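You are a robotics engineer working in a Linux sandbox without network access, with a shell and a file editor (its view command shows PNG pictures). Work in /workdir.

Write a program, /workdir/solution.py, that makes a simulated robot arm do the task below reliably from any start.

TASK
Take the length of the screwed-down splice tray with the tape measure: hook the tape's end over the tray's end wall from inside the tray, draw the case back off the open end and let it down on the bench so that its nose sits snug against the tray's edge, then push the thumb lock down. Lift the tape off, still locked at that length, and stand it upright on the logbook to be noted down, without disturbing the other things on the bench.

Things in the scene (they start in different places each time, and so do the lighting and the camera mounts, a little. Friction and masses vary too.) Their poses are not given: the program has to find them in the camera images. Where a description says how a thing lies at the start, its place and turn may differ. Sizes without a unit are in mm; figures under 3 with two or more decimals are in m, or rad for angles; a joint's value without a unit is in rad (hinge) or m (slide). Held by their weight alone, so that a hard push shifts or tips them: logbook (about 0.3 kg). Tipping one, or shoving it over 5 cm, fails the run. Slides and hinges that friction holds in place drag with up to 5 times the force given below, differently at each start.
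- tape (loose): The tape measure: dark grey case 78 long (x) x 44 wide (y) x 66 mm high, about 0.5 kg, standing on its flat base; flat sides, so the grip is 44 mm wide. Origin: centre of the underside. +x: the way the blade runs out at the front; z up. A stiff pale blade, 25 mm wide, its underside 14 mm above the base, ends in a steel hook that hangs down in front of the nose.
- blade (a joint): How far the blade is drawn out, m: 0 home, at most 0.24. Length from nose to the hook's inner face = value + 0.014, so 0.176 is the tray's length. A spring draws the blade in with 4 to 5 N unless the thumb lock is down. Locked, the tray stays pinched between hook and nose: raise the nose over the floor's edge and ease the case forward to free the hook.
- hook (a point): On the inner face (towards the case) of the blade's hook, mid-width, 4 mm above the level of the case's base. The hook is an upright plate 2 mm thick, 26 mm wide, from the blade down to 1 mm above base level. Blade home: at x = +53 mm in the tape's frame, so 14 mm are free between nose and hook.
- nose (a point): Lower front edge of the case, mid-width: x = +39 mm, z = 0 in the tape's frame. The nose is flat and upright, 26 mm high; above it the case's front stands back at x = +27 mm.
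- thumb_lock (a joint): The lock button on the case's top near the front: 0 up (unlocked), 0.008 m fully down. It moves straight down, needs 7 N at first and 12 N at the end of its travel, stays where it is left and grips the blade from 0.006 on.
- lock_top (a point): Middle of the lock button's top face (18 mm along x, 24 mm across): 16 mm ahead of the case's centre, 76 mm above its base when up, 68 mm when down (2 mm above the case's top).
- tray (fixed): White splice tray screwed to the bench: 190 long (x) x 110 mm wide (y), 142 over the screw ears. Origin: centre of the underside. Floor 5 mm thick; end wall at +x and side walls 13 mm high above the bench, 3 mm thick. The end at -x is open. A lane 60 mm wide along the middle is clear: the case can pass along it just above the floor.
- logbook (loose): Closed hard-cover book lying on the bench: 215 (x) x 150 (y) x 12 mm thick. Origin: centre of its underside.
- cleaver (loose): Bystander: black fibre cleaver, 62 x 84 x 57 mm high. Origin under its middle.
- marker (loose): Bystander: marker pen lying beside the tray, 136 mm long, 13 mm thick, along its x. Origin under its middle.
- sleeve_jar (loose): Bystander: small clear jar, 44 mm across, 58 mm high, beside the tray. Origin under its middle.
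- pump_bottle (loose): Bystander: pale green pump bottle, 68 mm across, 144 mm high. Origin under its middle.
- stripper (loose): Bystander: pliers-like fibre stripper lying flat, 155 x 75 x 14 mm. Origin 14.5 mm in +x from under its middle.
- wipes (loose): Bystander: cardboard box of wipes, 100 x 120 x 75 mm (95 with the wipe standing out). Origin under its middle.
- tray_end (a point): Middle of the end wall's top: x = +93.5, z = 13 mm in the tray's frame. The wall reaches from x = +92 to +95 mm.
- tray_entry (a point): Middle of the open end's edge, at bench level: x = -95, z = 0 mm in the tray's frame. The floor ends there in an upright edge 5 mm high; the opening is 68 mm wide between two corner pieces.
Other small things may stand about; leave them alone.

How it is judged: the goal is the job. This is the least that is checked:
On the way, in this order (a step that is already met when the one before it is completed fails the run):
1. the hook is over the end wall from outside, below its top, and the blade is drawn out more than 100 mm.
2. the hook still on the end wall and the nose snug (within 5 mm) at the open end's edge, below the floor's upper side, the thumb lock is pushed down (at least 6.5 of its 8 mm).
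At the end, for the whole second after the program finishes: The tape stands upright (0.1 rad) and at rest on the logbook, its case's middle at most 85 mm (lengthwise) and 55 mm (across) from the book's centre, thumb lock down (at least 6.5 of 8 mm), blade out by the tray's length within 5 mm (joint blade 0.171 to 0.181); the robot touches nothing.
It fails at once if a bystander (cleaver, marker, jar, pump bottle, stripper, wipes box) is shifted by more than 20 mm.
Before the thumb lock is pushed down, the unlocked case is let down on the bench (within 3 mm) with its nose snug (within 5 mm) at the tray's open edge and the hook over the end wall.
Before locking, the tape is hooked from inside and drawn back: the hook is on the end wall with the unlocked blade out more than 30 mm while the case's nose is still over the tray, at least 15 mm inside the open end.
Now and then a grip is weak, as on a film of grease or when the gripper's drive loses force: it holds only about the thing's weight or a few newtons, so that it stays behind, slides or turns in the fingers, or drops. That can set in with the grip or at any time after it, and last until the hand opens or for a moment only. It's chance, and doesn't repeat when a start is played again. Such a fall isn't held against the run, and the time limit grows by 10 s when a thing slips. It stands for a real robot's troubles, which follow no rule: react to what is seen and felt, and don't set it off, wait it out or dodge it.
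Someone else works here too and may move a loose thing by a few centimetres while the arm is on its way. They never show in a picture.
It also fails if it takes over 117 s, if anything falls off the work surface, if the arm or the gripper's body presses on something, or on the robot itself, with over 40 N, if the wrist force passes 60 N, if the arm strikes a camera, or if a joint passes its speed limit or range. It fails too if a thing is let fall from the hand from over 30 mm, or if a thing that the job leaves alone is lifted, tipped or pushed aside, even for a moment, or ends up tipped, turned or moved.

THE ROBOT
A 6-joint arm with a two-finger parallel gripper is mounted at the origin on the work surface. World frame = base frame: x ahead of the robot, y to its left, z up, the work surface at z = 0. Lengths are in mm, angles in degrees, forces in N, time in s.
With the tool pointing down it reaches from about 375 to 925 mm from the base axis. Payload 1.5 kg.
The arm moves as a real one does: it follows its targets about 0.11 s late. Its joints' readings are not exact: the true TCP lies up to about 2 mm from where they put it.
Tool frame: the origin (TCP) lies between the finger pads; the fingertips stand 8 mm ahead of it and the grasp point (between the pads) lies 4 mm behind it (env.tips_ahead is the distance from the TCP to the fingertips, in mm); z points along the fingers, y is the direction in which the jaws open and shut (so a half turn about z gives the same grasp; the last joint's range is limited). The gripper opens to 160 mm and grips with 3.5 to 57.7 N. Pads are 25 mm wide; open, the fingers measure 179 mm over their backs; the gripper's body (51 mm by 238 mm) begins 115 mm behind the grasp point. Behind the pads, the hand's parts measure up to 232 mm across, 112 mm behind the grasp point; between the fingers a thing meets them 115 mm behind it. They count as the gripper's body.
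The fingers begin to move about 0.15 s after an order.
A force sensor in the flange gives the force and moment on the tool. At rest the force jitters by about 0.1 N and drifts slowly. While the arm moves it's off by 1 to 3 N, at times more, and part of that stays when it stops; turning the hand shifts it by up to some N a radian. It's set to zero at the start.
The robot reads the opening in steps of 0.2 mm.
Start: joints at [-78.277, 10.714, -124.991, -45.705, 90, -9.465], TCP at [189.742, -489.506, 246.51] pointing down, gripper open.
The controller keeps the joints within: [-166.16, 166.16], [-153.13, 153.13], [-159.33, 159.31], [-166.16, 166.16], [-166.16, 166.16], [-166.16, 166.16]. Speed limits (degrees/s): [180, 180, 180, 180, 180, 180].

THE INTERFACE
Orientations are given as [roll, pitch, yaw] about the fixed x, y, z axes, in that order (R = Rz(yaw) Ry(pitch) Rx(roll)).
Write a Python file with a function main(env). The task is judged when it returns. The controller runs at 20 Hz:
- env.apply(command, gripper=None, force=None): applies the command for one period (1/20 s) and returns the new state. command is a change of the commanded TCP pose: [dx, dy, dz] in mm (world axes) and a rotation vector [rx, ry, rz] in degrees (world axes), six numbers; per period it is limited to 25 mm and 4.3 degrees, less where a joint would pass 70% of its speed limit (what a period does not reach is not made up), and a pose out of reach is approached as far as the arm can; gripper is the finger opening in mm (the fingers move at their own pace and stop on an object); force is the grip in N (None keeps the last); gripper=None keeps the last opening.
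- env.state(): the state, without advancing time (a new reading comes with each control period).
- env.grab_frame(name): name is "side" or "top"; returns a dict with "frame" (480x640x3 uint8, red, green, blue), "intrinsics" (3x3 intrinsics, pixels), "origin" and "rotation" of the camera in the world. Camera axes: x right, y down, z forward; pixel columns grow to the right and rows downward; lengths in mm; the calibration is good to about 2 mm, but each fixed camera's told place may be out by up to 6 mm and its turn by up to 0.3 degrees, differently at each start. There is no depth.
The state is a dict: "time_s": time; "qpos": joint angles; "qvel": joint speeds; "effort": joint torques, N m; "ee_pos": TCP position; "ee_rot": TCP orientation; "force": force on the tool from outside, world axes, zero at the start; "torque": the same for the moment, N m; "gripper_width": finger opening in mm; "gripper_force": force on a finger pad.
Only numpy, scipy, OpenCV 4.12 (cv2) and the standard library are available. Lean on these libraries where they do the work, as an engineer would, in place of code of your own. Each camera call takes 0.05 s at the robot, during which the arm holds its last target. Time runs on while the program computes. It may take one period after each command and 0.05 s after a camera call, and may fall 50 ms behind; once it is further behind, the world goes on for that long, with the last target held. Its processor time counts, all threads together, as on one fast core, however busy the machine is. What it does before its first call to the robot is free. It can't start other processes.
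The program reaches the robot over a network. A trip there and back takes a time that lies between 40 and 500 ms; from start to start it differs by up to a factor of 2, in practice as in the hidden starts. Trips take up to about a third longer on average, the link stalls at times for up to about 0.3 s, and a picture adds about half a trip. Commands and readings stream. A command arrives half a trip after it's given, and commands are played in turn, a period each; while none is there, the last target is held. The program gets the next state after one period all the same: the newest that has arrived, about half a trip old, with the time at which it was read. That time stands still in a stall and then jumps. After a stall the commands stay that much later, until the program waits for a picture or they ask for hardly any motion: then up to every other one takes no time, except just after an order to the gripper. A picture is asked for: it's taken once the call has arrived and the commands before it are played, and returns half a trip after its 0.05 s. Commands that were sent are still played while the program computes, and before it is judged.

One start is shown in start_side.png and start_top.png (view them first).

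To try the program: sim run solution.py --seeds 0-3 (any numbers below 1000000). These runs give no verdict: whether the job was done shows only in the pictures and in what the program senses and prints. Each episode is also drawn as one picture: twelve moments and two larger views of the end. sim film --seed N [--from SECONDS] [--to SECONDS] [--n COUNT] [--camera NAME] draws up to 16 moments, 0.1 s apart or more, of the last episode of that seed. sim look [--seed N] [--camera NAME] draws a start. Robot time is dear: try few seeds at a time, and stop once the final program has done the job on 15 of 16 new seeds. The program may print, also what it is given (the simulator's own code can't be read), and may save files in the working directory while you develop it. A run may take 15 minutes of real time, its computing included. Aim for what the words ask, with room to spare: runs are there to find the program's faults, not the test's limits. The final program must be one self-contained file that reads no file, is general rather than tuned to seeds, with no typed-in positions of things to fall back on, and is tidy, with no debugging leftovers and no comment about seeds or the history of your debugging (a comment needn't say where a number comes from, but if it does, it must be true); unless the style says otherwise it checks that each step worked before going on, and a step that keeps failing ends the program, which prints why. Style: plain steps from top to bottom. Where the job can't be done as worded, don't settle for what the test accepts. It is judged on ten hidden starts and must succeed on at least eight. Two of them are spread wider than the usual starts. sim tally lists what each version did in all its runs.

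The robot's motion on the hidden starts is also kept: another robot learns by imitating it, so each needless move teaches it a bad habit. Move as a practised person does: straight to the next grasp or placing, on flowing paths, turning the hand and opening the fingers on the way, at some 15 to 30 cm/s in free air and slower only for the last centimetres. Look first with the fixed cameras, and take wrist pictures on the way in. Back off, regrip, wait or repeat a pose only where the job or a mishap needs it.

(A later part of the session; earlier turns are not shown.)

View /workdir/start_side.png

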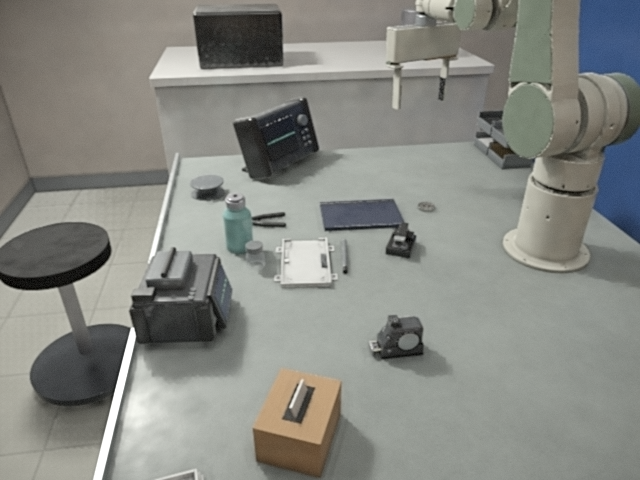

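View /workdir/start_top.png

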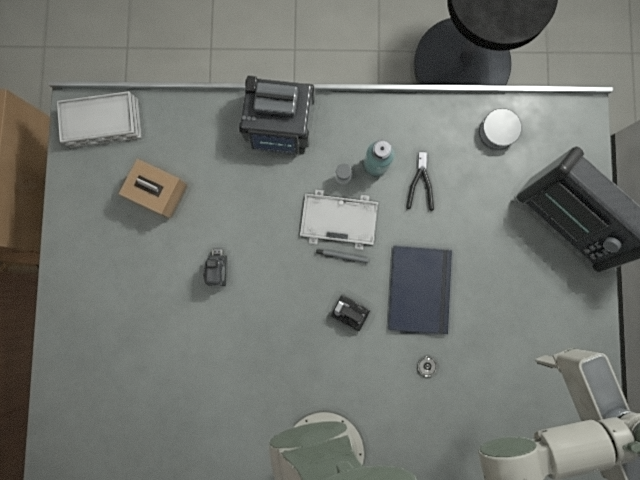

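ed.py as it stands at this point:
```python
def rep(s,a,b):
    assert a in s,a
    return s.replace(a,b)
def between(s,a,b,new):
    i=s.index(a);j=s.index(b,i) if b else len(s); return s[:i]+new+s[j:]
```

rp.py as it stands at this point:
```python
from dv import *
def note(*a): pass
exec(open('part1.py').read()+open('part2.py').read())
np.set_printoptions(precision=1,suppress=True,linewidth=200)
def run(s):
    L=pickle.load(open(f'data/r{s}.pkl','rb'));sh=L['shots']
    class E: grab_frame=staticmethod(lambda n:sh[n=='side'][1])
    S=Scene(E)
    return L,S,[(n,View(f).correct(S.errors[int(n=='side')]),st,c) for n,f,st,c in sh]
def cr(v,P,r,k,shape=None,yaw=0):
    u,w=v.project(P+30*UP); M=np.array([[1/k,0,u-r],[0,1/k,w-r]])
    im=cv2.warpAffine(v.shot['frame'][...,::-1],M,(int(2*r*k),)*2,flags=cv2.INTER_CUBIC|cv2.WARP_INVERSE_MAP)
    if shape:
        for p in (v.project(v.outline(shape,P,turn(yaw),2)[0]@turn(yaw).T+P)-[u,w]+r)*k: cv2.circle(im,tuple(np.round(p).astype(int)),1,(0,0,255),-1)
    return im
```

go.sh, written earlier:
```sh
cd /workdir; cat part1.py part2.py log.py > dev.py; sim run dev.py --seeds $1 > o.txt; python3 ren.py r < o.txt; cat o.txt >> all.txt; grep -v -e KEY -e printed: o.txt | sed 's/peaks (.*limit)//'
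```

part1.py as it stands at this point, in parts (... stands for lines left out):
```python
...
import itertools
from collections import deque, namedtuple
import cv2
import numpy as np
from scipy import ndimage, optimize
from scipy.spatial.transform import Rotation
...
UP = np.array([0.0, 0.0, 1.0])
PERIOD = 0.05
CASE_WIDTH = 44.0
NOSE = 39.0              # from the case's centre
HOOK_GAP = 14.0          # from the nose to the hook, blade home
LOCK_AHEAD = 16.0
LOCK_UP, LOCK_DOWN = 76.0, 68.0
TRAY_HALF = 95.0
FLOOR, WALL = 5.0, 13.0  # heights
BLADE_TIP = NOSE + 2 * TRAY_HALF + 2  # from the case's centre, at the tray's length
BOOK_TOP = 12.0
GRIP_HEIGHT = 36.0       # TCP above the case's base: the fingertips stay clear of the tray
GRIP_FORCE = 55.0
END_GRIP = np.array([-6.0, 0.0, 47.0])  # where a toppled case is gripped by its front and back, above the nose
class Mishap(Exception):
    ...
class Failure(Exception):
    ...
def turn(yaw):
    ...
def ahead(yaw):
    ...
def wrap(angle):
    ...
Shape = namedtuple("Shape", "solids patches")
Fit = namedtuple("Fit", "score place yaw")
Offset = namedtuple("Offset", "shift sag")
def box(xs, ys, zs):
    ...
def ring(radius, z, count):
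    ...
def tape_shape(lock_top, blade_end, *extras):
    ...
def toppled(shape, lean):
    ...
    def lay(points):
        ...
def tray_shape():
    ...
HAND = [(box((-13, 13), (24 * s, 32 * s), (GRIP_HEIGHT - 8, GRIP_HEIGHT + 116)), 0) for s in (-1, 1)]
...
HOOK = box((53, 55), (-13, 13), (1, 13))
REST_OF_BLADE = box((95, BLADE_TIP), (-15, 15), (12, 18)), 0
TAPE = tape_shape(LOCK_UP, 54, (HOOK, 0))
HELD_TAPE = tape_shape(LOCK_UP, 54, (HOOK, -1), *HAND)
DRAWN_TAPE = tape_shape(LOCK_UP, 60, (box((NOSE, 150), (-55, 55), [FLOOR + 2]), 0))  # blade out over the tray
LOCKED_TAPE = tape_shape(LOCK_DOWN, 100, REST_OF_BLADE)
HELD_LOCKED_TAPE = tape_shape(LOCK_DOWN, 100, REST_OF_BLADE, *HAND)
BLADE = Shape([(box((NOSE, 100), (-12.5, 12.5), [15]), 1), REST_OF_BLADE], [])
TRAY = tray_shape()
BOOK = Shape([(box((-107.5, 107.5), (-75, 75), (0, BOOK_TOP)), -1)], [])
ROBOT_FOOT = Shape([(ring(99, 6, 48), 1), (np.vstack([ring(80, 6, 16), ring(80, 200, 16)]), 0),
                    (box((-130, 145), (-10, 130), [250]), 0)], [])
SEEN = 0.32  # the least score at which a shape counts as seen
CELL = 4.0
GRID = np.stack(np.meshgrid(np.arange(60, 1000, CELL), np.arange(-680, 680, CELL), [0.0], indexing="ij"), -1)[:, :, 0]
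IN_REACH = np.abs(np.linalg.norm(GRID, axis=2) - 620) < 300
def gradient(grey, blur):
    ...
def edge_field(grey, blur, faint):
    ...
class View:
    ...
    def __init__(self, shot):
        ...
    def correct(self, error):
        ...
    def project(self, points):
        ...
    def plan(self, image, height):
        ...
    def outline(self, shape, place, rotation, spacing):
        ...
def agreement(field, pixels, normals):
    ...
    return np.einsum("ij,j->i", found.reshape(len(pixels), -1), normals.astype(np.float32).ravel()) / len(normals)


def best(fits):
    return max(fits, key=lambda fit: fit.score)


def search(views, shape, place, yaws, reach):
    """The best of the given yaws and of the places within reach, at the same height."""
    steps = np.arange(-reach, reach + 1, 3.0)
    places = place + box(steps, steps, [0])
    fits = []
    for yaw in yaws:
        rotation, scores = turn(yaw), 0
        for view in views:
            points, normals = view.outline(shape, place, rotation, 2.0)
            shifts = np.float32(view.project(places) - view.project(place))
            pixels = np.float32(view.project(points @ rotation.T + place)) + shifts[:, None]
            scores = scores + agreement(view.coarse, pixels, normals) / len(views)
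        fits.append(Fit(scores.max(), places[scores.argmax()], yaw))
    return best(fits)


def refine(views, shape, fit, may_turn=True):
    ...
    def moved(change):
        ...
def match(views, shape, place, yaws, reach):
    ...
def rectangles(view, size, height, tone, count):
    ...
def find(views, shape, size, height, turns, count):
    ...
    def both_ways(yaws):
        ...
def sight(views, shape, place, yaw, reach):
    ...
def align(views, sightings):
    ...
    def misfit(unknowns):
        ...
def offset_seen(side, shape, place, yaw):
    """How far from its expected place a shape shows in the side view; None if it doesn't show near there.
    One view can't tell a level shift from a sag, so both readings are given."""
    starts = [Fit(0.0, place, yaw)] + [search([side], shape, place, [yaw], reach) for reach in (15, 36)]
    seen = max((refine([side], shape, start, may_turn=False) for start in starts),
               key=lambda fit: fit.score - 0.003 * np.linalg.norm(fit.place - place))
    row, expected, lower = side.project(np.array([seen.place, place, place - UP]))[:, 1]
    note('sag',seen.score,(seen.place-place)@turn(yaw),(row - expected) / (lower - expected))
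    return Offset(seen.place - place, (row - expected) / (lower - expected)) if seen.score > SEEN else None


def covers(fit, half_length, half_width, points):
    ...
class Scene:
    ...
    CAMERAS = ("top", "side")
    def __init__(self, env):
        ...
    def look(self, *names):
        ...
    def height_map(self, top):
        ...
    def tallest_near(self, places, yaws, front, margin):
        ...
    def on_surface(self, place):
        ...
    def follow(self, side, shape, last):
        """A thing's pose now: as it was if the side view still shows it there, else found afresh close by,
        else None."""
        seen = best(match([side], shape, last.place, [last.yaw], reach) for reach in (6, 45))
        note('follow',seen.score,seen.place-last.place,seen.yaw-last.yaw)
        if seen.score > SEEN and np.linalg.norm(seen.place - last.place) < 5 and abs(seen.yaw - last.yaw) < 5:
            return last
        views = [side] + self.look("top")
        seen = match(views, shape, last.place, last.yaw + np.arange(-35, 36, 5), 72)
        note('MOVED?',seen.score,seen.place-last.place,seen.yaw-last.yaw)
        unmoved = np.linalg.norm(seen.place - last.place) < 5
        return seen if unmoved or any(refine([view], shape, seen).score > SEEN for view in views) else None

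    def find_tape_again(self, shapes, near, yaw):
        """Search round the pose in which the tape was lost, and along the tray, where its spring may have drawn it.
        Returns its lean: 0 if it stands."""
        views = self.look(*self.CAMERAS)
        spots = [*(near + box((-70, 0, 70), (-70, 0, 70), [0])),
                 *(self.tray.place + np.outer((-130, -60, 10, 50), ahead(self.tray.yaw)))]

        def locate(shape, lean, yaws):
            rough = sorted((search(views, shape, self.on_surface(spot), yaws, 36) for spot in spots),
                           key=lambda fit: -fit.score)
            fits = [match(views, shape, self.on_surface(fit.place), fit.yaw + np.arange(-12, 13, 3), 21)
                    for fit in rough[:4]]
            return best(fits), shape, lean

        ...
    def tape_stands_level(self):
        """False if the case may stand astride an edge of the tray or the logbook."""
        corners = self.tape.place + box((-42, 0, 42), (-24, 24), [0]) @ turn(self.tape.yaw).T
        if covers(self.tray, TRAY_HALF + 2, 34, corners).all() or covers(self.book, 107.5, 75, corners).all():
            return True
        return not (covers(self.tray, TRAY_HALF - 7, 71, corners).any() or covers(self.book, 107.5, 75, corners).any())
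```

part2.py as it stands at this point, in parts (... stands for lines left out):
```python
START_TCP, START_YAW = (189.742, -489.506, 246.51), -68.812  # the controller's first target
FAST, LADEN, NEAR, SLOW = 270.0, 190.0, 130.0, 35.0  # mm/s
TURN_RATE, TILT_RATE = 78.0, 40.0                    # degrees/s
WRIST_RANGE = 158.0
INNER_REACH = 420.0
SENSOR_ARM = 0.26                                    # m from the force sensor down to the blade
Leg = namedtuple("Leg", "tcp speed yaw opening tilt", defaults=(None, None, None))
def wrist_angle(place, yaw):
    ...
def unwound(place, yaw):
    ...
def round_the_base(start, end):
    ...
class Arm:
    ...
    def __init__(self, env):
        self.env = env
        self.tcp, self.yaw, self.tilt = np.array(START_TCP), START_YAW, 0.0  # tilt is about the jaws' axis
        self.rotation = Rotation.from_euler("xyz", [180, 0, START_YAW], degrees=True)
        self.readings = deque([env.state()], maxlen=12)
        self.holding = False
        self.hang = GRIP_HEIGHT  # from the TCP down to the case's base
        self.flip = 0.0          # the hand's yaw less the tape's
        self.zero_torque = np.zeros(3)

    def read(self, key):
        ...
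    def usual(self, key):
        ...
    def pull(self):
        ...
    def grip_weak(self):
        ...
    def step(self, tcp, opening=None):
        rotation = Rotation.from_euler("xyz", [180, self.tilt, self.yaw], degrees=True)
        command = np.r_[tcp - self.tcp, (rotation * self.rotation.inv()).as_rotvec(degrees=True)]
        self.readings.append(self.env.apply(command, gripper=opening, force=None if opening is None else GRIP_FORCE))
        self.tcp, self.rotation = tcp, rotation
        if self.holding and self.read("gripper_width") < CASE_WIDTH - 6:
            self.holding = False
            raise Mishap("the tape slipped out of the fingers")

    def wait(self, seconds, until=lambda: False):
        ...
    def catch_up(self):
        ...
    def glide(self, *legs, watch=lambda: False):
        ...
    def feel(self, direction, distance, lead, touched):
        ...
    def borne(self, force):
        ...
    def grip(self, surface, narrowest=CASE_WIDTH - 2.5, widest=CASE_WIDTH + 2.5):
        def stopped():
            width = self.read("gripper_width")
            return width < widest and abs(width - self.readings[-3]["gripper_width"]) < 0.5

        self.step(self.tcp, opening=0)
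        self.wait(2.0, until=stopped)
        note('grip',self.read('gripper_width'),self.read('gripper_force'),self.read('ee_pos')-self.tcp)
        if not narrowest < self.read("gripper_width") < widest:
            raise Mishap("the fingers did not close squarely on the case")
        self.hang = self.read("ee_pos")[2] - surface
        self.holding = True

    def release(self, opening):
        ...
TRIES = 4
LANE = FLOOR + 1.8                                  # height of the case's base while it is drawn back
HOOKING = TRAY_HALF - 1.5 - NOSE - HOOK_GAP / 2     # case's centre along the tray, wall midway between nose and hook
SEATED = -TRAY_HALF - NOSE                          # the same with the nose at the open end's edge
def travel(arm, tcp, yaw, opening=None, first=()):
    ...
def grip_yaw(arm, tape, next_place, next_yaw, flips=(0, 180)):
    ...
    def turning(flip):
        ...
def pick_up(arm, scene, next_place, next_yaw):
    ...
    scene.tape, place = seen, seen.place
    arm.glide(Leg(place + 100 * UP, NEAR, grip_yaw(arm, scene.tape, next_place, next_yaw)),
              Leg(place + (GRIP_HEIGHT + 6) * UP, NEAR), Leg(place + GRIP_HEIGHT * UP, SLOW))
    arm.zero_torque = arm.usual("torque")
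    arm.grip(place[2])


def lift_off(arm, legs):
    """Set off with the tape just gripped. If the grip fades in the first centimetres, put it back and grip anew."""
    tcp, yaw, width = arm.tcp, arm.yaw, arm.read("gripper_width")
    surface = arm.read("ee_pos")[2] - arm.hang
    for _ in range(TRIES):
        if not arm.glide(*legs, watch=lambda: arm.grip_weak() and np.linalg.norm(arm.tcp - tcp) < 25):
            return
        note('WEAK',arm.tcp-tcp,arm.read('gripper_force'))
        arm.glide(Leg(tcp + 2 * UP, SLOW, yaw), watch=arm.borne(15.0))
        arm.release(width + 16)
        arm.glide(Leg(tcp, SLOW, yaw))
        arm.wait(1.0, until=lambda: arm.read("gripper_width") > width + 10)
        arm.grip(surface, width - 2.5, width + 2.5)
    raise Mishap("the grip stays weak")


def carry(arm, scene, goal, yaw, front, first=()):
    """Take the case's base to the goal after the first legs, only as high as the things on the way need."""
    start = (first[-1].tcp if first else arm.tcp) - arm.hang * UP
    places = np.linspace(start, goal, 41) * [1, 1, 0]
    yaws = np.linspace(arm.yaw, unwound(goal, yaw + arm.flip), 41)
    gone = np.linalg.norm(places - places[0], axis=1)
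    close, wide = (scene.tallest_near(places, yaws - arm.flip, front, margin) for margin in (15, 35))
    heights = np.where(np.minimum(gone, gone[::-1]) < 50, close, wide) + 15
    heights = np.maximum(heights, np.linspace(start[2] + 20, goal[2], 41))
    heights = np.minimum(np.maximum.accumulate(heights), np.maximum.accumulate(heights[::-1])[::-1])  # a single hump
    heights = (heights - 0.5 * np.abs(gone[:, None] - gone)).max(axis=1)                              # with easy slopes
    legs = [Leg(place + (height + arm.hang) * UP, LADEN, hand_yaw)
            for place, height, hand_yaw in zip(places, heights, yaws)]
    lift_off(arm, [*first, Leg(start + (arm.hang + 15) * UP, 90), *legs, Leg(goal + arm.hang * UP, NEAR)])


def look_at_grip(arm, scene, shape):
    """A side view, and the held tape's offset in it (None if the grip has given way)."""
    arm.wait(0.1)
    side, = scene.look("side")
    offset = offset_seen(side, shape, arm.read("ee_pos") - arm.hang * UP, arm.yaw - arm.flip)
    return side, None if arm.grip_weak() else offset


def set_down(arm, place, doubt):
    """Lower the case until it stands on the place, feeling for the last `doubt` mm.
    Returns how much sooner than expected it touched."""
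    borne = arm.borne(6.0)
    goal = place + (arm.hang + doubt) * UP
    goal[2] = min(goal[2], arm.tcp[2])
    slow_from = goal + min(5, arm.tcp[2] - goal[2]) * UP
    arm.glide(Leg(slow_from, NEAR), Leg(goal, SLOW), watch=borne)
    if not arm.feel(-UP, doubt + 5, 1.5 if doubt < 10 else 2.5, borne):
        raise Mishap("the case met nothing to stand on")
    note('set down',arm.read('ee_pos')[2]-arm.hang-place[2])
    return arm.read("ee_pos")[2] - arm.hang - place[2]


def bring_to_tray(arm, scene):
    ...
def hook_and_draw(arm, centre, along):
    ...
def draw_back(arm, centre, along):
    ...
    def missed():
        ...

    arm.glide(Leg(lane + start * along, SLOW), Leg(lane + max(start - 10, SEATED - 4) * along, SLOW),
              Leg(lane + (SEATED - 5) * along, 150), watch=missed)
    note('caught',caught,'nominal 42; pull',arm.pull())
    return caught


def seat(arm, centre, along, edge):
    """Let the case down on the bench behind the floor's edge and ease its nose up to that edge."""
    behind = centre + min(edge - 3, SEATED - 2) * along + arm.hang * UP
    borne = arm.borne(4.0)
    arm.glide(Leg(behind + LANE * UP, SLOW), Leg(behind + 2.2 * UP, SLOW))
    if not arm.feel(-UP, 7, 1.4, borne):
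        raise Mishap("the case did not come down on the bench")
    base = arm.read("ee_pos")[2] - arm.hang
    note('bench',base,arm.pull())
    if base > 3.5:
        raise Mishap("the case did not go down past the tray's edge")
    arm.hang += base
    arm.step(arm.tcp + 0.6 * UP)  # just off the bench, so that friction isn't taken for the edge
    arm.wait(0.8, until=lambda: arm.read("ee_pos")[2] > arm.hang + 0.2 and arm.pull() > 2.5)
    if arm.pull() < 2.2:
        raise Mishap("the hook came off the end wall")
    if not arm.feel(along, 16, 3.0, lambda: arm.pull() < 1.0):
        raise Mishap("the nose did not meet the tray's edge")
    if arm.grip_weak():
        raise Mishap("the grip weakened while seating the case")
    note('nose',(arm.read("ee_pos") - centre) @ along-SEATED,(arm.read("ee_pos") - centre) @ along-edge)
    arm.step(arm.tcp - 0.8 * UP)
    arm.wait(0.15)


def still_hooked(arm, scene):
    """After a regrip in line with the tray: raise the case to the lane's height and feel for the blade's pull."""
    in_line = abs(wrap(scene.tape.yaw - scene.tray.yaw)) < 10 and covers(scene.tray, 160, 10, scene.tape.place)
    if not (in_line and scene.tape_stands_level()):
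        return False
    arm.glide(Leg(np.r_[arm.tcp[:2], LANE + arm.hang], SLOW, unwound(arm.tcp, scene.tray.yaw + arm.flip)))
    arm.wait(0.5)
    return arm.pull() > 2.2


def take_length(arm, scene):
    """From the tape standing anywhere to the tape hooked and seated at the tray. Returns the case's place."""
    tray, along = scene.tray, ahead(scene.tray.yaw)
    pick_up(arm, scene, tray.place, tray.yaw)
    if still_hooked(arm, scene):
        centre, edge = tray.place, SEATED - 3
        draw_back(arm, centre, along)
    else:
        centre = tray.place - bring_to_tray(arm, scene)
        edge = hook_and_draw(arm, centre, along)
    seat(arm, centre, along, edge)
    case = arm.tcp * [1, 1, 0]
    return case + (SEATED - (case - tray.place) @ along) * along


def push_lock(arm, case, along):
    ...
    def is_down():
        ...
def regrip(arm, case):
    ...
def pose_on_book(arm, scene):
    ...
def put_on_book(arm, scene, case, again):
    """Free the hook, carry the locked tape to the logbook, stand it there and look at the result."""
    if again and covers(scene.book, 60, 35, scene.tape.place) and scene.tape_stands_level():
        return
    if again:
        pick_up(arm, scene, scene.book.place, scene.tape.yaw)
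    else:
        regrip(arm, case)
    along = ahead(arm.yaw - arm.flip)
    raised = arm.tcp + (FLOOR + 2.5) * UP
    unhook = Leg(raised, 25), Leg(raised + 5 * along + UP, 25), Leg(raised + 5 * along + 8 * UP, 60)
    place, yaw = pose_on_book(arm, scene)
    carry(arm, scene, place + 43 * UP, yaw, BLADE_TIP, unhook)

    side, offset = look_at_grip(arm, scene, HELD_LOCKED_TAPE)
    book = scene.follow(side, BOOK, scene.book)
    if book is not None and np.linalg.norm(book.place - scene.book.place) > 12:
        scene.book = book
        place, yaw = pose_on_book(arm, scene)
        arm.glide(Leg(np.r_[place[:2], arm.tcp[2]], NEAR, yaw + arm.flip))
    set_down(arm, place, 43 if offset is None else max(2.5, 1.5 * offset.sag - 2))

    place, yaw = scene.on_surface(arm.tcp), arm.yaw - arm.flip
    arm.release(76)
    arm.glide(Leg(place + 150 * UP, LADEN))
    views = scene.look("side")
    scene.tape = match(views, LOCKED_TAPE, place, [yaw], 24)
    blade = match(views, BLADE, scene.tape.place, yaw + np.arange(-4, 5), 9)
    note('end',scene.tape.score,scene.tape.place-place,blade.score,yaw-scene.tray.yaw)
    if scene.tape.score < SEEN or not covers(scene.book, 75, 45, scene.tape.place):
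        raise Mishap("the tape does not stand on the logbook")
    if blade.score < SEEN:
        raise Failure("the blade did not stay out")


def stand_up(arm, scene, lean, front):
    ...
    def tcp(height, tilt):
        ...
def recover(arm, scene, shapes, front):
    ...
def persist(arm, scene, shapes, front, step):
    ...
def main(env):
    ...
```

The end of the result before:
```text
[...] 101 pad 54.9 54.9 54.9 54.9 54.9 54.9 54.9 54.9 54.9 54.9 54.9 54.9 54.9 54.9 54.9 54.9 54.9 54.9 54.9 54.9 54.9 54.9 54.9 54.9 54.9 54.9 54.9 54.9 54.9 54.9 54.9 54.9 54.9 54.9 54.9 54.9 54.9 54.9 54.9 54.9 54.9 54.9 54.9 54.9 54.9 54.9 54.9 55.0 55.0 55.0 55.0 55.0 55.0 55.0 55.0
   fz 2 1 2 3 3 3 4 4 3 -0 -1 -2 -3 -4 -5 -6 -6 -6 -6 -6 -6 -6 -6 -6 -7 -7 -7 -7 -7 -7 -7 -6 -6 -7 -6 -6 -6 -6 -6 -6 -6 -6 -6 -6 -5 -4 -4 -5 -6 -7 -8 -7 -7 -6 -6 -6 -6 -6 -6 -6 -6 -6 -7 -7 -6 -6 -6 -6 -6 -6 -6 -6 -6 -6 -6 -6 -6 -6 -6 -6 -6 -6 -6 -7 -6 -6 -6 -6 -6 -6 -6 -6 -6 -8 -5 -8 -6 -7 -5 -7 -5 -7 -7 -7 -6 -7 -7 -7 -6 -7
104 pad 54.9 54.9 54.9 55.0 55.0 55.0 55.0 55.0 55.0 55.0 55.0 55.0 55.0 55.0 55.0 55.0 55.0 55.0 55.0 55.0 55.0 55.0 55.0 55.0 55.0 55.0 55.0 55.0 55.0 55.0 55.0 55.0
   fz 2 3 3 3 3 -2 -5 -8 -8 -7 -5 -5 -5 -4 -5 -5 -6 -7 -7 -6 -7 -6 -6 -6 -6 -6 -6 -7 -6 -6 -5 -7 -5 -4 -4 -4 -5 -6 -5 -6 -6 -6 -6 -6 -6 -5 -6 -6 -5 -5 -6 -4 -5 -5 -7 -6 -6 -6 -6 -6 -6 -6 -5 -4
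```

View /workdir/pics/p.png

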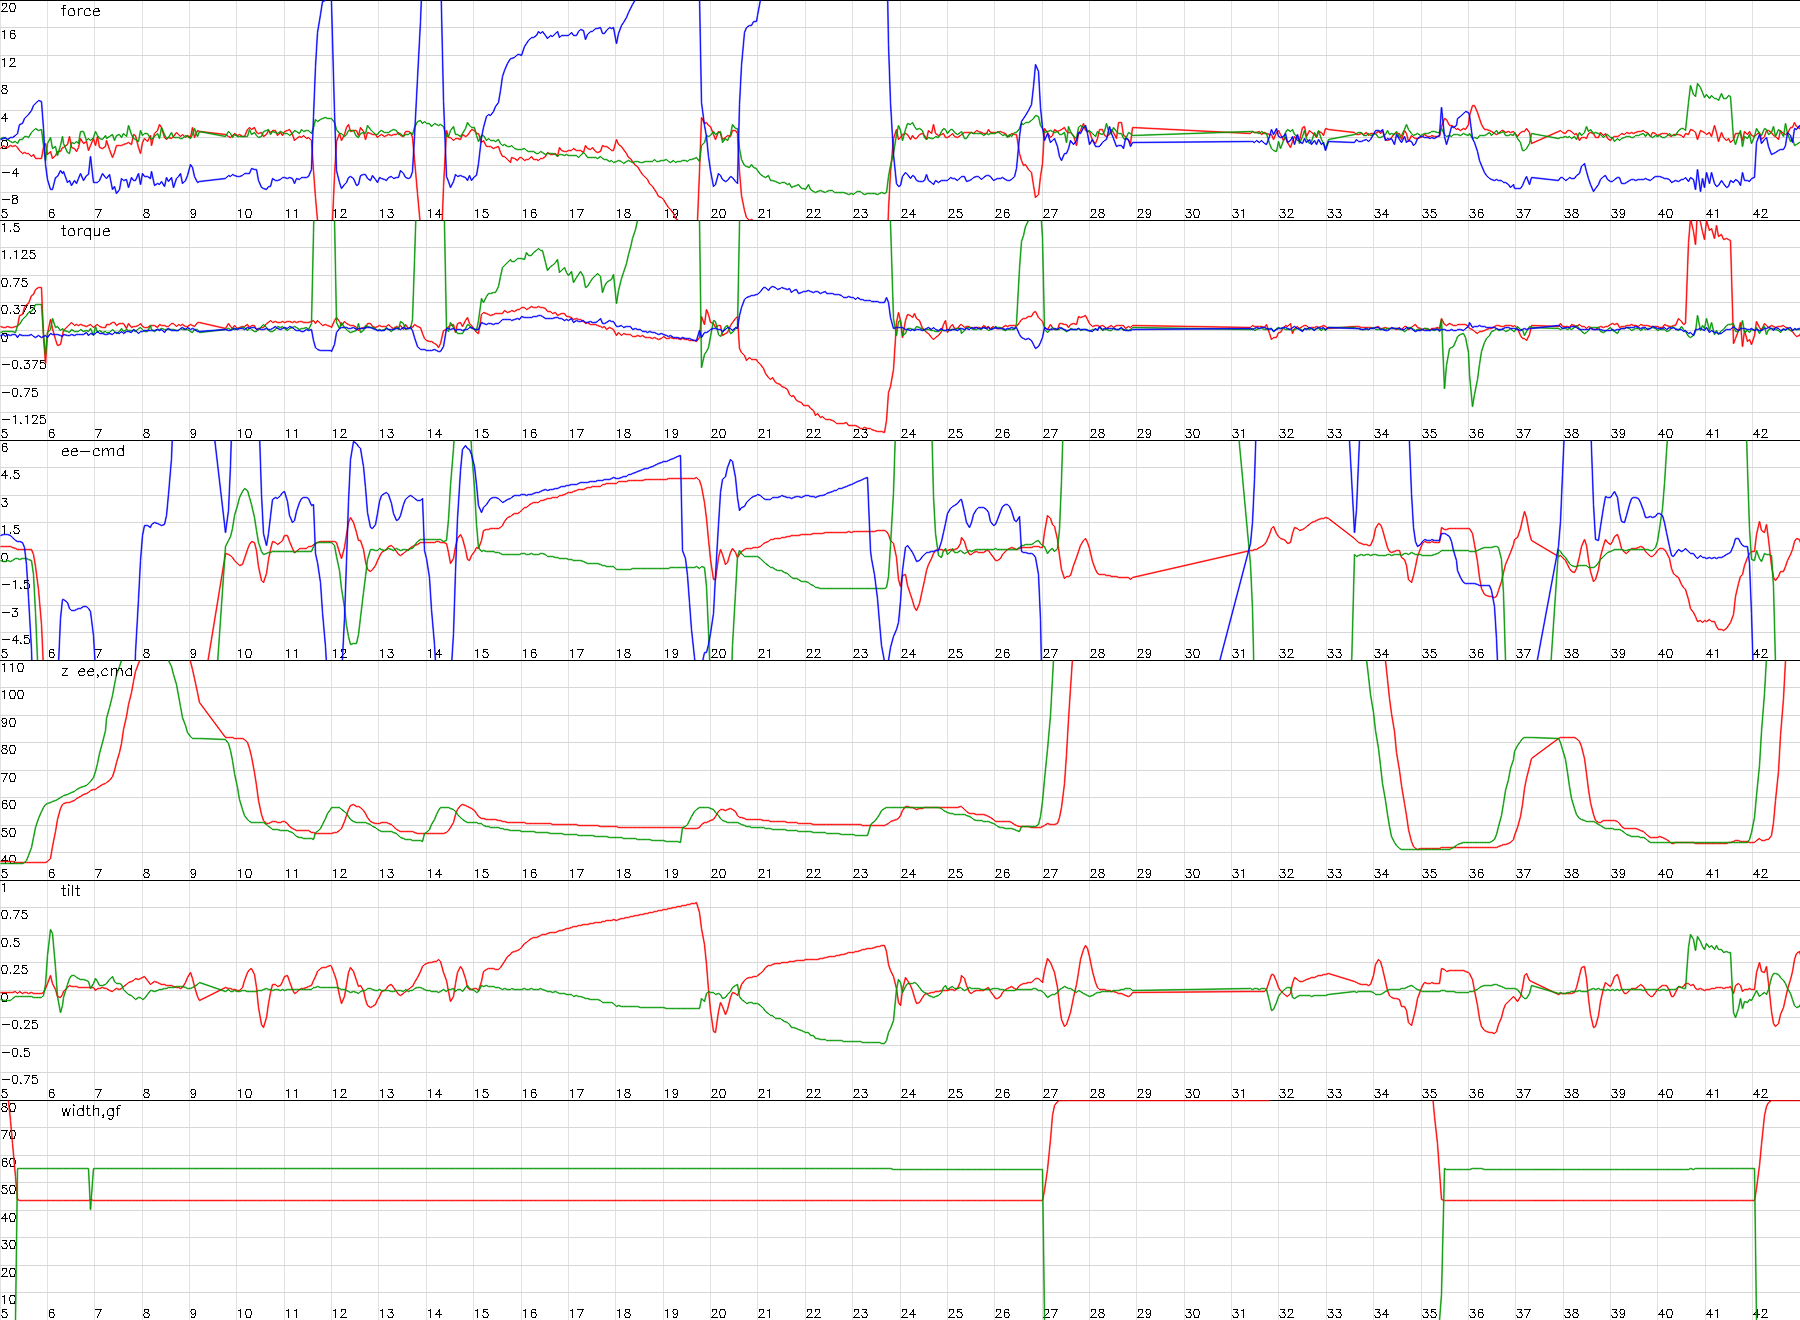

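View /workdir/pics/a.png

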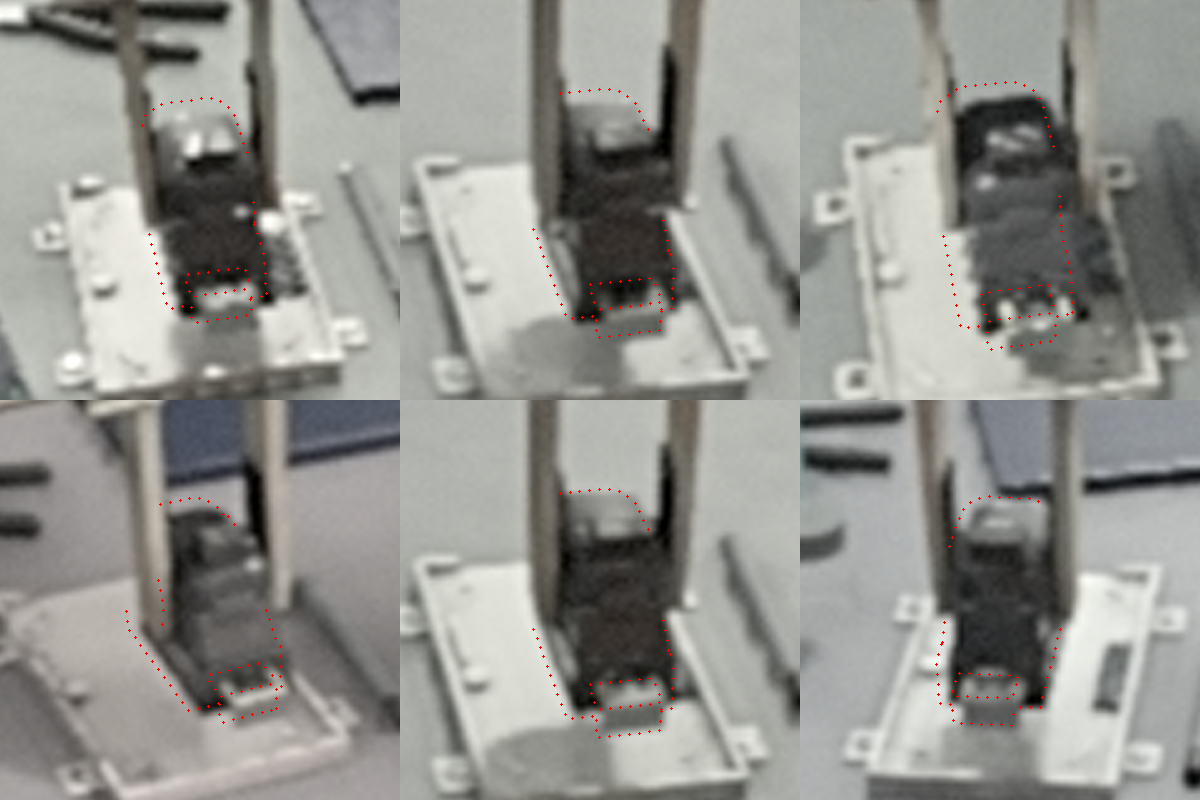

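```bash
cd /workdir; python3 - <<'E'
from ed import *
s=open('part1.py').read()
s=rep(s,'''    seen = max((refine([side], shape, start, may_turn=False) for start in starts),
               key=lambda fit: fit.score - 0.003 * np.linalg.norm(fit.place - place))
''','''    seen = likeliest((refine([side], shape, start, may_turn=False) for start in starts), place)
''')
s=rep(s,"def search(",'''def likeliest(fits, expected):
    return max(fits, key=lambda fit: fit.score - 0.003 * np.linalg.norm(fit.place - expected))


def search(''')
s=rep(s,"best(match([side], shape, last.place, [last.yaw], reach) for reach in (6, 45))","likeliest((match([side], shape, last.place, [last.yaw], reach) for reach in (6, 45)), last.place)")
s=rep(s,"covers(self.tray, TRAY_HALF - 7, 71, corners)","covers(self.tray, TRAY_HALF, 71, corners)")
s=rep(s,'''            rough = sorted((search(views, shape, self.on_surface(spot), yaws, 36) for spot in spots),
                           key=lambda fit: -fit.score)
            fits = [match(views, shape, self.on_surface(fit.place), fit.yaw + np.arange(-12, 13, 3), 21)
                    for fit in rough[:4]]
''','''            rough = []
            for view in views:
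                fits = [search([view], shape, self.on_surface(spot), yaws, 36) for spot in spots]
                rough += sorted(filter(is_dark, fits), key=lambda fit: -fit.score)[:3]
            fits = [match(views, shape, self.on_surface(fit.place), fit.yaw + np.arange(-15, 16, 3), 21)
                    for fit in rough]
''')
s=rep(s,"            return best(fits), shape, lean","            return best([Fit(0.0, near, yaw), *fits]), shape, lean")
s=rep(s,"        def locate(",'''        def is_dark(fit):
            middle = tuple(views[0].project(fit.place + 40 * UP))
            return np.percentile(cv2.getRectSubPix(views[0].grey, (25, 25), middle), 30) < 0.85 * np.median(views[0].grey)

        def locate(''')
open('part1.py','w').write(s)

s=open('part2.py').read()
s=rep(s,"        self.holding = False\n        self.hang","        self.holding = False\n        self.slipped = False     # the grip has been weak, if only for a moment\n        self.hang")
s=rep(s,'        if self.holding and self.read("gripper_width")','        self.slipped |= self.grip_weak()\n        if self.holding and self.read("gripper_width")')
s=rep(s,"        self.holding = True\n","        self.holding, self.slipped = True, False\n")
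s=rep(s,"TRIES = 4","TRIES = 5")
s=rep(s,'''        arm.release(width + 16)
        arm.glide(Leg(tcp, SLOW, yaw))
        arm.wait(1.0, until=lambda: arm.read("gripper_width") > width + 10)
        arm.grip(surface, width - 2.5, width + 2.5)
''','''        grip_anew(arm, Leg(tcp, SLOW, yaw), surface)
''')
s=rep(s,'tcp, yaw, width = arm.tcp, arm.yaw, arm.read("gripper_width")','tcp, yaw = arm.tcp, arm.yaw')
s=rep(s,"def lift_off(",'''def grip_anew(arm, leg, surface):
    """Open a little so that the case settles, make a small move and close again."""
    width = arm.read("gripper_width")
    arm.release(width + 16)
    arm.glide(leg)
    arm.wait(1.0, until=lambda: arm.read("gripper_width") > width + 10)
    arm.grip(surface, width - 2.5, width + 2.5)


def lift_off(''')
s=between(s,"def set_down(","def seat(",'''def set_down(arm, place, doubt, borne):
    """Lower the case until it stands on the place, feeling for the last `doubt` mm.
    Returns how much sooner than expected it touched."""
    goal = np.r_[place[:2], min(place[2] + arm.hang + doubt, arm.tcp[2])]
    arm.glide(Leg(goal + min(5, arm.tcp[2] - goal[2]) * UP, NEAR), Leg(goal, SLOW))
    if not arm.feel(-UP, doubt + 5, 2.2, borne):
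        raise Mishap("the case met nothing to stand on")
    note('set down',doubt,arm.read('ee_pos')[2]-arm.hang-place[2])
    return arm.read("ee_pos")[2] - arm.hang - place[2]


def hook_and_draw(arm, scene):
    """Carry the tape to the tray, lower its hook behind the end wall and draw the case back off the open end.
    A tape that isn't square in the hand is first stood in the tray for a fresh grip. Returns as draw_back does."""
    tray, along = scene.tray, ahead(scene.tray.yaw)
    square = scene.tape_stands_level()
    nudges = deque([0, 5, -5])
    for _ in range(TRIES):
        carry(arm, scene, tray.place + HOOKING * along + 45 * UP, tray.yaw, NOSE + HOOK_GAP)
        _, offset = look_at_grip(arm, scene, HELD_TAPE)
        borne = arm.borne(5.0)
        square = square and not arm.slipped and (offset is None or offset.sag < 7)
        if square:
            # This view and the one before the grip are about equally good.
            centre = tray.place + nudges[0] * along - (0 if offset is None else np.clip(offset.shift / 2, -5, 5))
            spot = centre + HOOKING * along + arm.hang * UP
            height = 35 if offset is None else WALL + 1.5
            arm.glide(Leg(spot + (height + 5) * UP, NEAR), Leg(spot + height * UP, SLOW))
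            blocked = arm.feel(-UP, height - LANE, 2.8, borne)
            note('lowered',blocked,arm.read("ee_pos")[2] - arm.hang)
            seated = None if blocked else draw_back(arm, centre, along, borne)
            if seated is not None:
                return seated
            arm.glide(Leg(np.r_[arm.tcp[:2], max(arm.tcp[2] + 5, arm.hang + 30)], NEAR, tilt=0))
        rest = tray.place + (HOOKING - 28) * along + FLOOR * UP
        arm.glide(Leg(np.r_[rest[:2], arm.tcp[2]], NEAR))
        early = set_down(arm, rest, 40 if offset is None else 10 + max(offset.sag, 0), borne)
        if square and early < 1.2 and not arm.slipped:  # it hadn't slid, so the aim was off
            nudges.rotate(-1)
        grip_anew(arm, Leg(rest + GRIP_HEIGHT * UP, SLOW), FLOOR)
        square = True
    raise Mishap("the hook did not hold on the end wall")


def draw_back(arm, centre, along, borne):
    """Draw the case along the lane, dipping its nose a little to keep the hook down. Returns where the hand
    will be when the nose meets the edge, or None if the blade didn't pull all the way or the case scraped."""
    lane = centre + (LANE + arm.hang) * UP
    start = (arm.tcp - centre) @ along
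    caught = None

    def failed():
        nonlocal caught
        if arm.grip_weak():
            raise Mishap("the grip weakened while drawing back")
        at = (arm.read("ee_pos") - centre) @ along
        if caught is not None:
            return at < caught - 10 and arm.pull() < 1.0
        if borne():
            return True
        if arm.pull() > 2.2:
            caught = at
        return caught is None and at < start - 16

    stopped = arm.glide(Leg(lane + start * along, SLOW), Leg(lane + max(start - 10, SEATED - 4) * along, SLOW),
                        Leg(lane + (SEATED - 4) * along, 150, tilt=np.cos(np.radians(arm.flip))), watch=failed)
    note('caught',stopped,caught,'nominal 42; pull',arm.pull())
    if stopped or caught is None:
        return None
    return centre + min(max(caught + HOOK_GAP - 2 * TRAY_HALF, SEATED - 6), SEATED + 1) * along


''')
s=rep(s,"def seat(arm, centre, along, edge):","def seat(arm, seated, along):")
s=rep(s,"centre + min(edge - 3, SEATED - 2) * along + arm.hang","seated - 3 * along + arm.hang")
s=rep(s,"Leg(behind + 2.2 * UP, SLOW))","Leg(behind + 2.2 * UP, SLOW, tilt=0))")
s=between(s,"    note('nose'","    arm.step(arm.tcp - 0.8","    note('nose',(arm.read('ee_pos') - seated) @ along)\n")
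s=rep(s,"    if not (in_line and scene.tape_stands_level()):","    if not in_line:")
s=between(s,"    if still_hooked(arm, scene):","    case = arm.tcp *",'''    seated = draw_back(arm, tray.place, along, lambda: False) if still_hooked(arm, scene) else None
    if seated is None:
        seated = hook_and_draw(arm, scene)
    seat(arm, seated, along)
''')
s=rep(s,"    return side, None if arm.grip_weak() else offset","    return side, offset")
s=rep(s,"    offset = offset_seen(side, shape, arm.read(\"ee_pos\") - arm.hang * UP, arm.yaw - arm.flip)\n    return side, offset","    note('slipped',arm.slipped)\n    return side, offset_seen(side, shape, arm.read(\"ee_pos\") - arm.hang * UP, arm.yaw - arm.flip)")
s=rep(s," (None if the grip has given way)","")
s=rep(s,"43 if offset is None else max(2.5, 1.5 * offset.sag - 2))","30 if offset is None else max(offset.sag, 0) + (12 if arm.slipped else 4), arm.borne(5.0))")
s=rep(s,"Leg(start + (arm.hang + 15) * UP, 90)","Leg(start + (arm.hang + 15) * UP, 90, tilt=0)")
s=rep(s,"scene.book.place) > 12","scene.book.place) > 20")
open('part2.py','w').write(s)
E
cat > t10.py <<'E'
import rp,time
from rp import *
rp.note=print
for sd in (1,6,8,30,34,101,105):
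    L,S,V=run(sd);lk=[t for t,a in L['notes'] if a[0]=='lock']+[999]
    for t,a in [x for x in L['notes'] if x[1][0]=='MISHAP'][:2]:
        vs=[v for n,v,st,c in V if st['time_s']>t+.5 and c[2]>250][:2];S.look=lambda *n:vs;t0=time.time()
        print(sd,a[1],end=' ');S.find_tape_again([LOCKED_TAPE if t>lk[0] else TAPE,DRAWN_TAPE],a[1],S.tape.yaw if sd==8 else S.tray.yaw)
for sd in (3,9,10):
    L,S,V=run(sd);t,a=[x for x in L['notes'] if x[1][0]=='MISHAP'][0]
    vs=[v for n,v,st,c in V if st['time_s']>t+.5][:2];S.look=lambda *n:vs
    print(sd,end=' ');S.find_tape_again([LOCKED_TAPE if sd==9 else TAPE,DRAWN_TAPE],a[1],90)
o=[]
for s in range(64):
    t,sd=load(s)
    class E: grab_frame=staticmethod(lambda n:dict(top=t,side=sd)[n])
    S=Scene(E);v=S.look('top')[0];o.append(np.percentile(cv2.getRectSubPix(v.grey,(25,25),tuple(v.project(S.tape.place+40*UP))),30)/np.median(v.grey))
print(np.sort(o)[-8:]*100)
L=pickle.load(open('data/r100.pkl','rb'));print(min(r[0]['gripper_force'] for r in L['rows'] if 26<r[0]['time_s']<29.5))
E
python3 t10.py; time bash go.sh 101,105-111
```

```text
1 [512.4 309.1 162. ] found again (0, 0.34, array([517.1, 306.5,  12. ]), 97) (0, 0.27, array([551.6, 315. ,  12. ]), 95) (1, 0.18, array([489.5, 347.2,  12. ]), 96) (-1, 0.21, array([559. , 295.1,  12. ]), 97)
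6 [538.6 -74.3  88.7] found again (0, 0.61, array([540.9, -16.7,   0. ]), 85) (0, 0.67, array([541. , -16.6,   0. ]), 84)
8 [575.5 267.6 125. ] found again (0, 0.44, array([584.5, 280.7,   0. ]), 15) (0, 0.46, array([584.4, 280.6,   0. ]), 15)
30 [686.2 -64.2  46.2] found again (0, 0.64, array([684.7, -62.9,   5. ]), 93) (0, 0.72, array([684.7, -63. ,   5. ]), 93)
34 [668.4 -92.3 112.2] found again (0, 0.45, array([691.4, -83. ,   0. ]), 95) (0, 0.47, array([691.4, -82.9,   0. ]), 94)
101 [559.7  48.8  49.4] found again (0, 0.64, array([557.2,  51.6,   5. ]), 94) (0, 0.7, array([557.3,  52.2,   5. ]), 94)
101 [568.6 -84.8  43.7] found again (0, 0.57, array([565.5, -84.6,   0. ]), 94) (0, 0.65, array([565.5, -84.6,   0. ]), 94)
105 [621.2 -42.3  43.1] found again (0, 0.51, array([619.6, -42.4,   0. ]), 89) (0, 0.56, array([619.4, -42.3,   0. ]), 90)
105 [619.5  46.3  43.5] found again (0, 0.59, array([617.,  40.,   5.]), 91) (0, 0.65, array([617.1,  39.3,   5. ]), 91)
3 found again (0, 0.36, array([ 414.7, -117.4,    0. ]), 179) (0, 0.4, array([ 414.6, -117.3,    0. ]), 180) (1, 0.4, array([ 515.6, -222.1,    0. ]), 120) (-1, 0.6, array([ 532.8, -224.7,    0. ]), 48)
9 found again (0, 0.18, array([501.7, 314.8,   0. ]), 69) (0, 0.26, array([486.8, 321.3,   0. ]), 65) (1, 0.37, array([470.8, 366.7,   0. ]), 319) (-1, 0.6, array([454.4, 363.1,   0. ]), 245)
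10 found again (0, 0.28, array([ 462.3, -310.3,    0. ]), -11) (0, 0.29, array([ 466.1, -306.2,    0. ]), 7) (1, 0.59, array([ 456.2, -300.6,    0. ]), 348) (-1, 0.47, array([ 443.3, -312.1,    0. ]), 275)
[64.5 67.  67.1 69.8 71.1 72.5 73.9 74.5]
54.98263120651245
seed 101: ran (38.79 s, 1.05 s of it while the program computed)
  : {'wrist_N': 23.45, 'joint_speed': 0.19}
      2.8 follow 0.62 [-0.1  0.3  0. ] -2.49
      5.3 grip 43.56 55.00 [ 0.1 -0.5  0.5]
      9.1 slipped False
      9.1 sag 0.58 [-1.1  3.1  0. ] -1.12
     11.7 lowered False 8.90
     13.5 caught False 44.04 nominal 42; pull 6.45
     15.3 bench -0.01 7.03
     17.2 nose 0.80
     20.3 lock 84.08 76.29 12.94
     22.6 grip 43.56 55.00 [ 0.3 -0.3  0.6]
     26.3 slipped False
     26.3 sag 0.25 [-0.5  3.8  0. ] -1.15
     26.3 follow 0.38 [5.8 0.9 0. ] -0.09
     26.3 MOVED? 0.32 [5.5 0.9 0. ] 0.04
     35.6 set down 30 0.12
     36.8 end 0.67 [-0.8 -0.4  0. ] 0.73 -360.00
    Done: the tape stands on the logbook, locked at the tray's length.
seed 105: ran (34.42 s, 1.1 s of it while the program computed)
  : {'wrist_N': 24.53, 'joint_speed': 0.45}; upsets: ['tape was moved 29 mm at 3.4 s']
      3.7 follow 0.74 [21.9 18.1  0. ] -0.77
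      3.7 MOVED? 0.59 [22.7 19.5  0. ] 0.05
      7.0 grip 43.56 54.94 [ 1.  -0.8  1. ]
     10.0 slipped False
     10.0 sag 0.44 [2.2 8.  0. ] 0.51
     12.8 lowered False 9.35
     14.6 caught False 45.44 nominal 42; pull 5.82
     16.5 bench 0.09 5.22
     18.9 nose 2.47
     22.5 lock 84.21 76.59 17.32
     24.9 grip 43.56 55.00 [ 0.3 -0.3  0.5]
     28.3 slipped False
     28.3 sag 0.54 [-1.3  1.8  0. ] -1.39
     28.3 follow 0.70 [0.3 0.1 0. ] 0.22
     31.2 set down 4 -0.17
     32.4 end 0.44 [ 0.9 -0.1  0. ] 0.81 -360.00
    Done: the tape stands on the logbook, locked at the tray's length.
seed 106: ran (31.72 s, 1.0 s of it while the program computed)
  : {'wrist_N': 23.86, 'joint_speed': 0.34}
      5.3 follow 0.69 [0.1 0.3 0. ] 0.13
      8.1 grip 43.56 54.89 [0.9 0.2 0.7]
      9.8 slipped False
      9.8 sag 0.45 [4.6 1.1 0. ] 3.14
     12.5 lowered False 9.04
     14.3 caught False 43.12 nominal 42; pull 5.28
     15.8 bench 0.96 5.42
     17.4 nose -2.03
     20.7 lock 85.14 77.46 16.11
     23.0 grip 43.56 55.00 [ 0.4 -0.3  0.6]
     25.7 slipped False
     25.7 sag 0.53 [0.7 3.7 0. ] -1.24
     25.7 follow 0.70 [ 0.4 -1.9  0. ] -0.23
     28.5 set down 4 0.04
     29.7 end 0.61 [-1.9 -3.1  0. ] 0.78 -310.00
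    Done: the tape stands on the logbook, locked at the tray's length.
seed 107: ran (31.86 s, 0.97 s of it while the program computed)
  : {'wrist_N': 26.35, 'joint_speed': 0.25}
      3.1 follow 0.70 [0.6 0.8 0. ] -0.41
      5.6 grip 43.56 54.97 [ 0.7 -0.2  0.5]
      8.8 slipped False
      8.8 sag 0.57 [-1.2  2.2  0. ] -1.19
     11.3 lowered False 8.92
     13.1 caught False 42.64 nominal 42; pull 6.18
     14.8 bench 0.01 6.58
     16.6 nose -0.25
     19.8 lock 84.08 76.30 17.55
     22.1 grip 43.56 54.99 [ 0.4 -0.3  0.6]
     26.0 slipped False
     26.0 sag 0.74 [-1.1  1.4  0. ] -1.37
     26.0 follow 0.65 [-0.4  0.8  0. ] -0.19
     28.8 set down 4 0.00
     30.0 end 0.63 [ 0.4 -0.1  0. ] 0.83 -360.00
    Done: the tape stands on the logbook, locked at the tray's length.
seed 108: ran (33.07 s, 0.84 s of it while the program computed)
  : {'wrist_N': 24.8, 'joint_speed': 0.22}; upsets: ['tape was moved 27 mm at 2.4 s']
      2.8 follow 0.63 [-15.4 -19.7   0. ] -2.72
      2.8 MOVED? 0.47 [-12.8 -19.8   0. ] 3.65
      6.0 grip 44.55 53.24 [-0.7 -0.9  0.3]
      9.5 slipped False
      9.5 sag 0.46 [-1.3  1.6  0. ] -0.87
     12.2 lowered False 8.99
     13.9 caught False 45.01 nominal 42; pull 6.16
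     15.7 bench 0.40 6.18
     17.6 nose -0.04
     20.9 lock 84.15 76.48 17.44
     23.2 grip 44.15 53.62 [ 0.4 -0.4  0.6]
     27.0 slipped False
     27.0 sag 0.52 [-2.3 -2.1  0. ] -1.79
     27.0 follow 0.67 [ 0.5 -0.1  0. ] -0.03
     29.9 set down 4 -0.08
     31.1 end 0.43 [ 2.7 -1.7  0. ] 0.82 -360.00
    Done: the tape stands on the logbook, locked at the tray's length.
seed 109: ran (29.83 s, 0.85 s of it while the program computed)
  : {'wrist_N': 24.34, 'joint_speed': 0.29}
      5.3 follow 0.74 [0.2 0.7 0. ] -0.09
      7.5 grip 43.56 54.92 [0.2 0.5 0.4]
      9.6 slipped False
      9.6 sag 0.50 [2.7 2.1 0. ] 1.93
     11.8 lowered False 8.98
     13.6 caught False 41.70 nominal 42; pull 5.56
     15.1 bench 0.01 5.50
     16.7 nose 0.25
     19.7 lock 84.01 76.20 16.70
     21.8 grip 43.56 54.99 [ 0.3 -0.2  0.4]
     24.4 slipped False
     24.4 sag 0.59 [3.4 1.  0. ] 1.61
     24.4 follow 0.65 [-0.5  1.2  0. ] -0.06
     26.9 set down 5.61 0.07
     28.1 end 0.62 [-0.8  3.   0. ] 0.82 0.00
    Done: the tape stands on the logbook, locked at the tray's length.
seed 110: ran (33.36 s, 0.88 s of it while the program computed)
  : {'wrist_N': 33.22, 'joint_speed': 0.29}
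      3.3 follow 0.67 [ 0.7 -1.8  0. ] 1.83
      5.8 grip 43.56 54.89 [ 0.4 -0.4  0.4]
      8.4 slipped False
      8.4 sag 0.56 [5.6 3.8 0. ] 2.48
     10.9 lowered False 8.88
     12.7 caught False 41.56 nominal 42; pull 5.30
     14.4 bench 0.28 6.25
     16.3 nose 0.66
     19.5 lock 84.19 76.57 16.48
     21.7 grip 43.56 54.89 [ 0.3 -0.4  0.5]
     22.3 WEAK [-0.7  2.4  8.1] 47.54
     24.2 grip 43.56 54.98 [0.3 0.3 0. ]
     27.8 slipped False
     27.8 sag 0.52 [ 4.5 -5.2  0. ] 5.09
     27.8 follow 0.68 [ 0.5 -0.7  0. ] -0.14
     30.2 set down 9.09 6.77
     31.4 end 0.63 [-0.2 -2.2  0. ] 0.80 0.00
    Done: the tape stands on the logbook, locked at the tray's length.
seed 111: ran (31.68 s, 0.79 s of it while the program computed)
  : {'wrist_N': 19.49, 'joint_speed': 0.35}
      5.4 follow 0.62 [-0.1  0.   0. ] 0.20
      7.8 grip 43.56 54.98 [-0.1  1.1  0.5]
     10.6 slipped False
     10.6 sag 0.54 [-0.7  3.7  0. ] -1.09
     12.8 lowered False 8.99
     14.6 caught False 43.22 nominal 42; pull 6.00
     16.2 bench 0.10 6.77
     17.9 nose 0.47
     21.0 lock 84.12 76.26 12.18
     23.2 grip 43.56 54.99 [ 0.3 -0.4  0.6]
     26.4 slipped False
     26.4 sag 0.57 [-0.9  1.8  0. ] -0.58
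     26.4 follow 0.55 [0.5 0.9 0. ] -0.54
     28.7 set down 4 -0.10
     29.9 end 0.58 [-0.8  4.5  0. ] 0.76 0.00
    Done: the tape stands on the logbook, locked at the tray's length.
seed 101 drawn, picture: /workdir/pics/film_104_101.png
seed 105 drawn, picture: /workdir/pics/film_104_105.png
seed 106 drawn, picture: /workdir/pics/film_104_106.png
seed 107 drawn, picture: /workdir/pics/film_104_107.png
seed 108 drawn, picture: /workdir/pics/film_104_108.png
seed 109 drawn, picture: /workdir/pics/film_104_109.png
seed 110 drawn, picture: /workdir/pics/film_104_110.png
seed 111 drawn, picture: /workdir/pics/film_104_111.png
8 run

real	1m33.689s
user	0m0.057s
sys	0m0.037s
```

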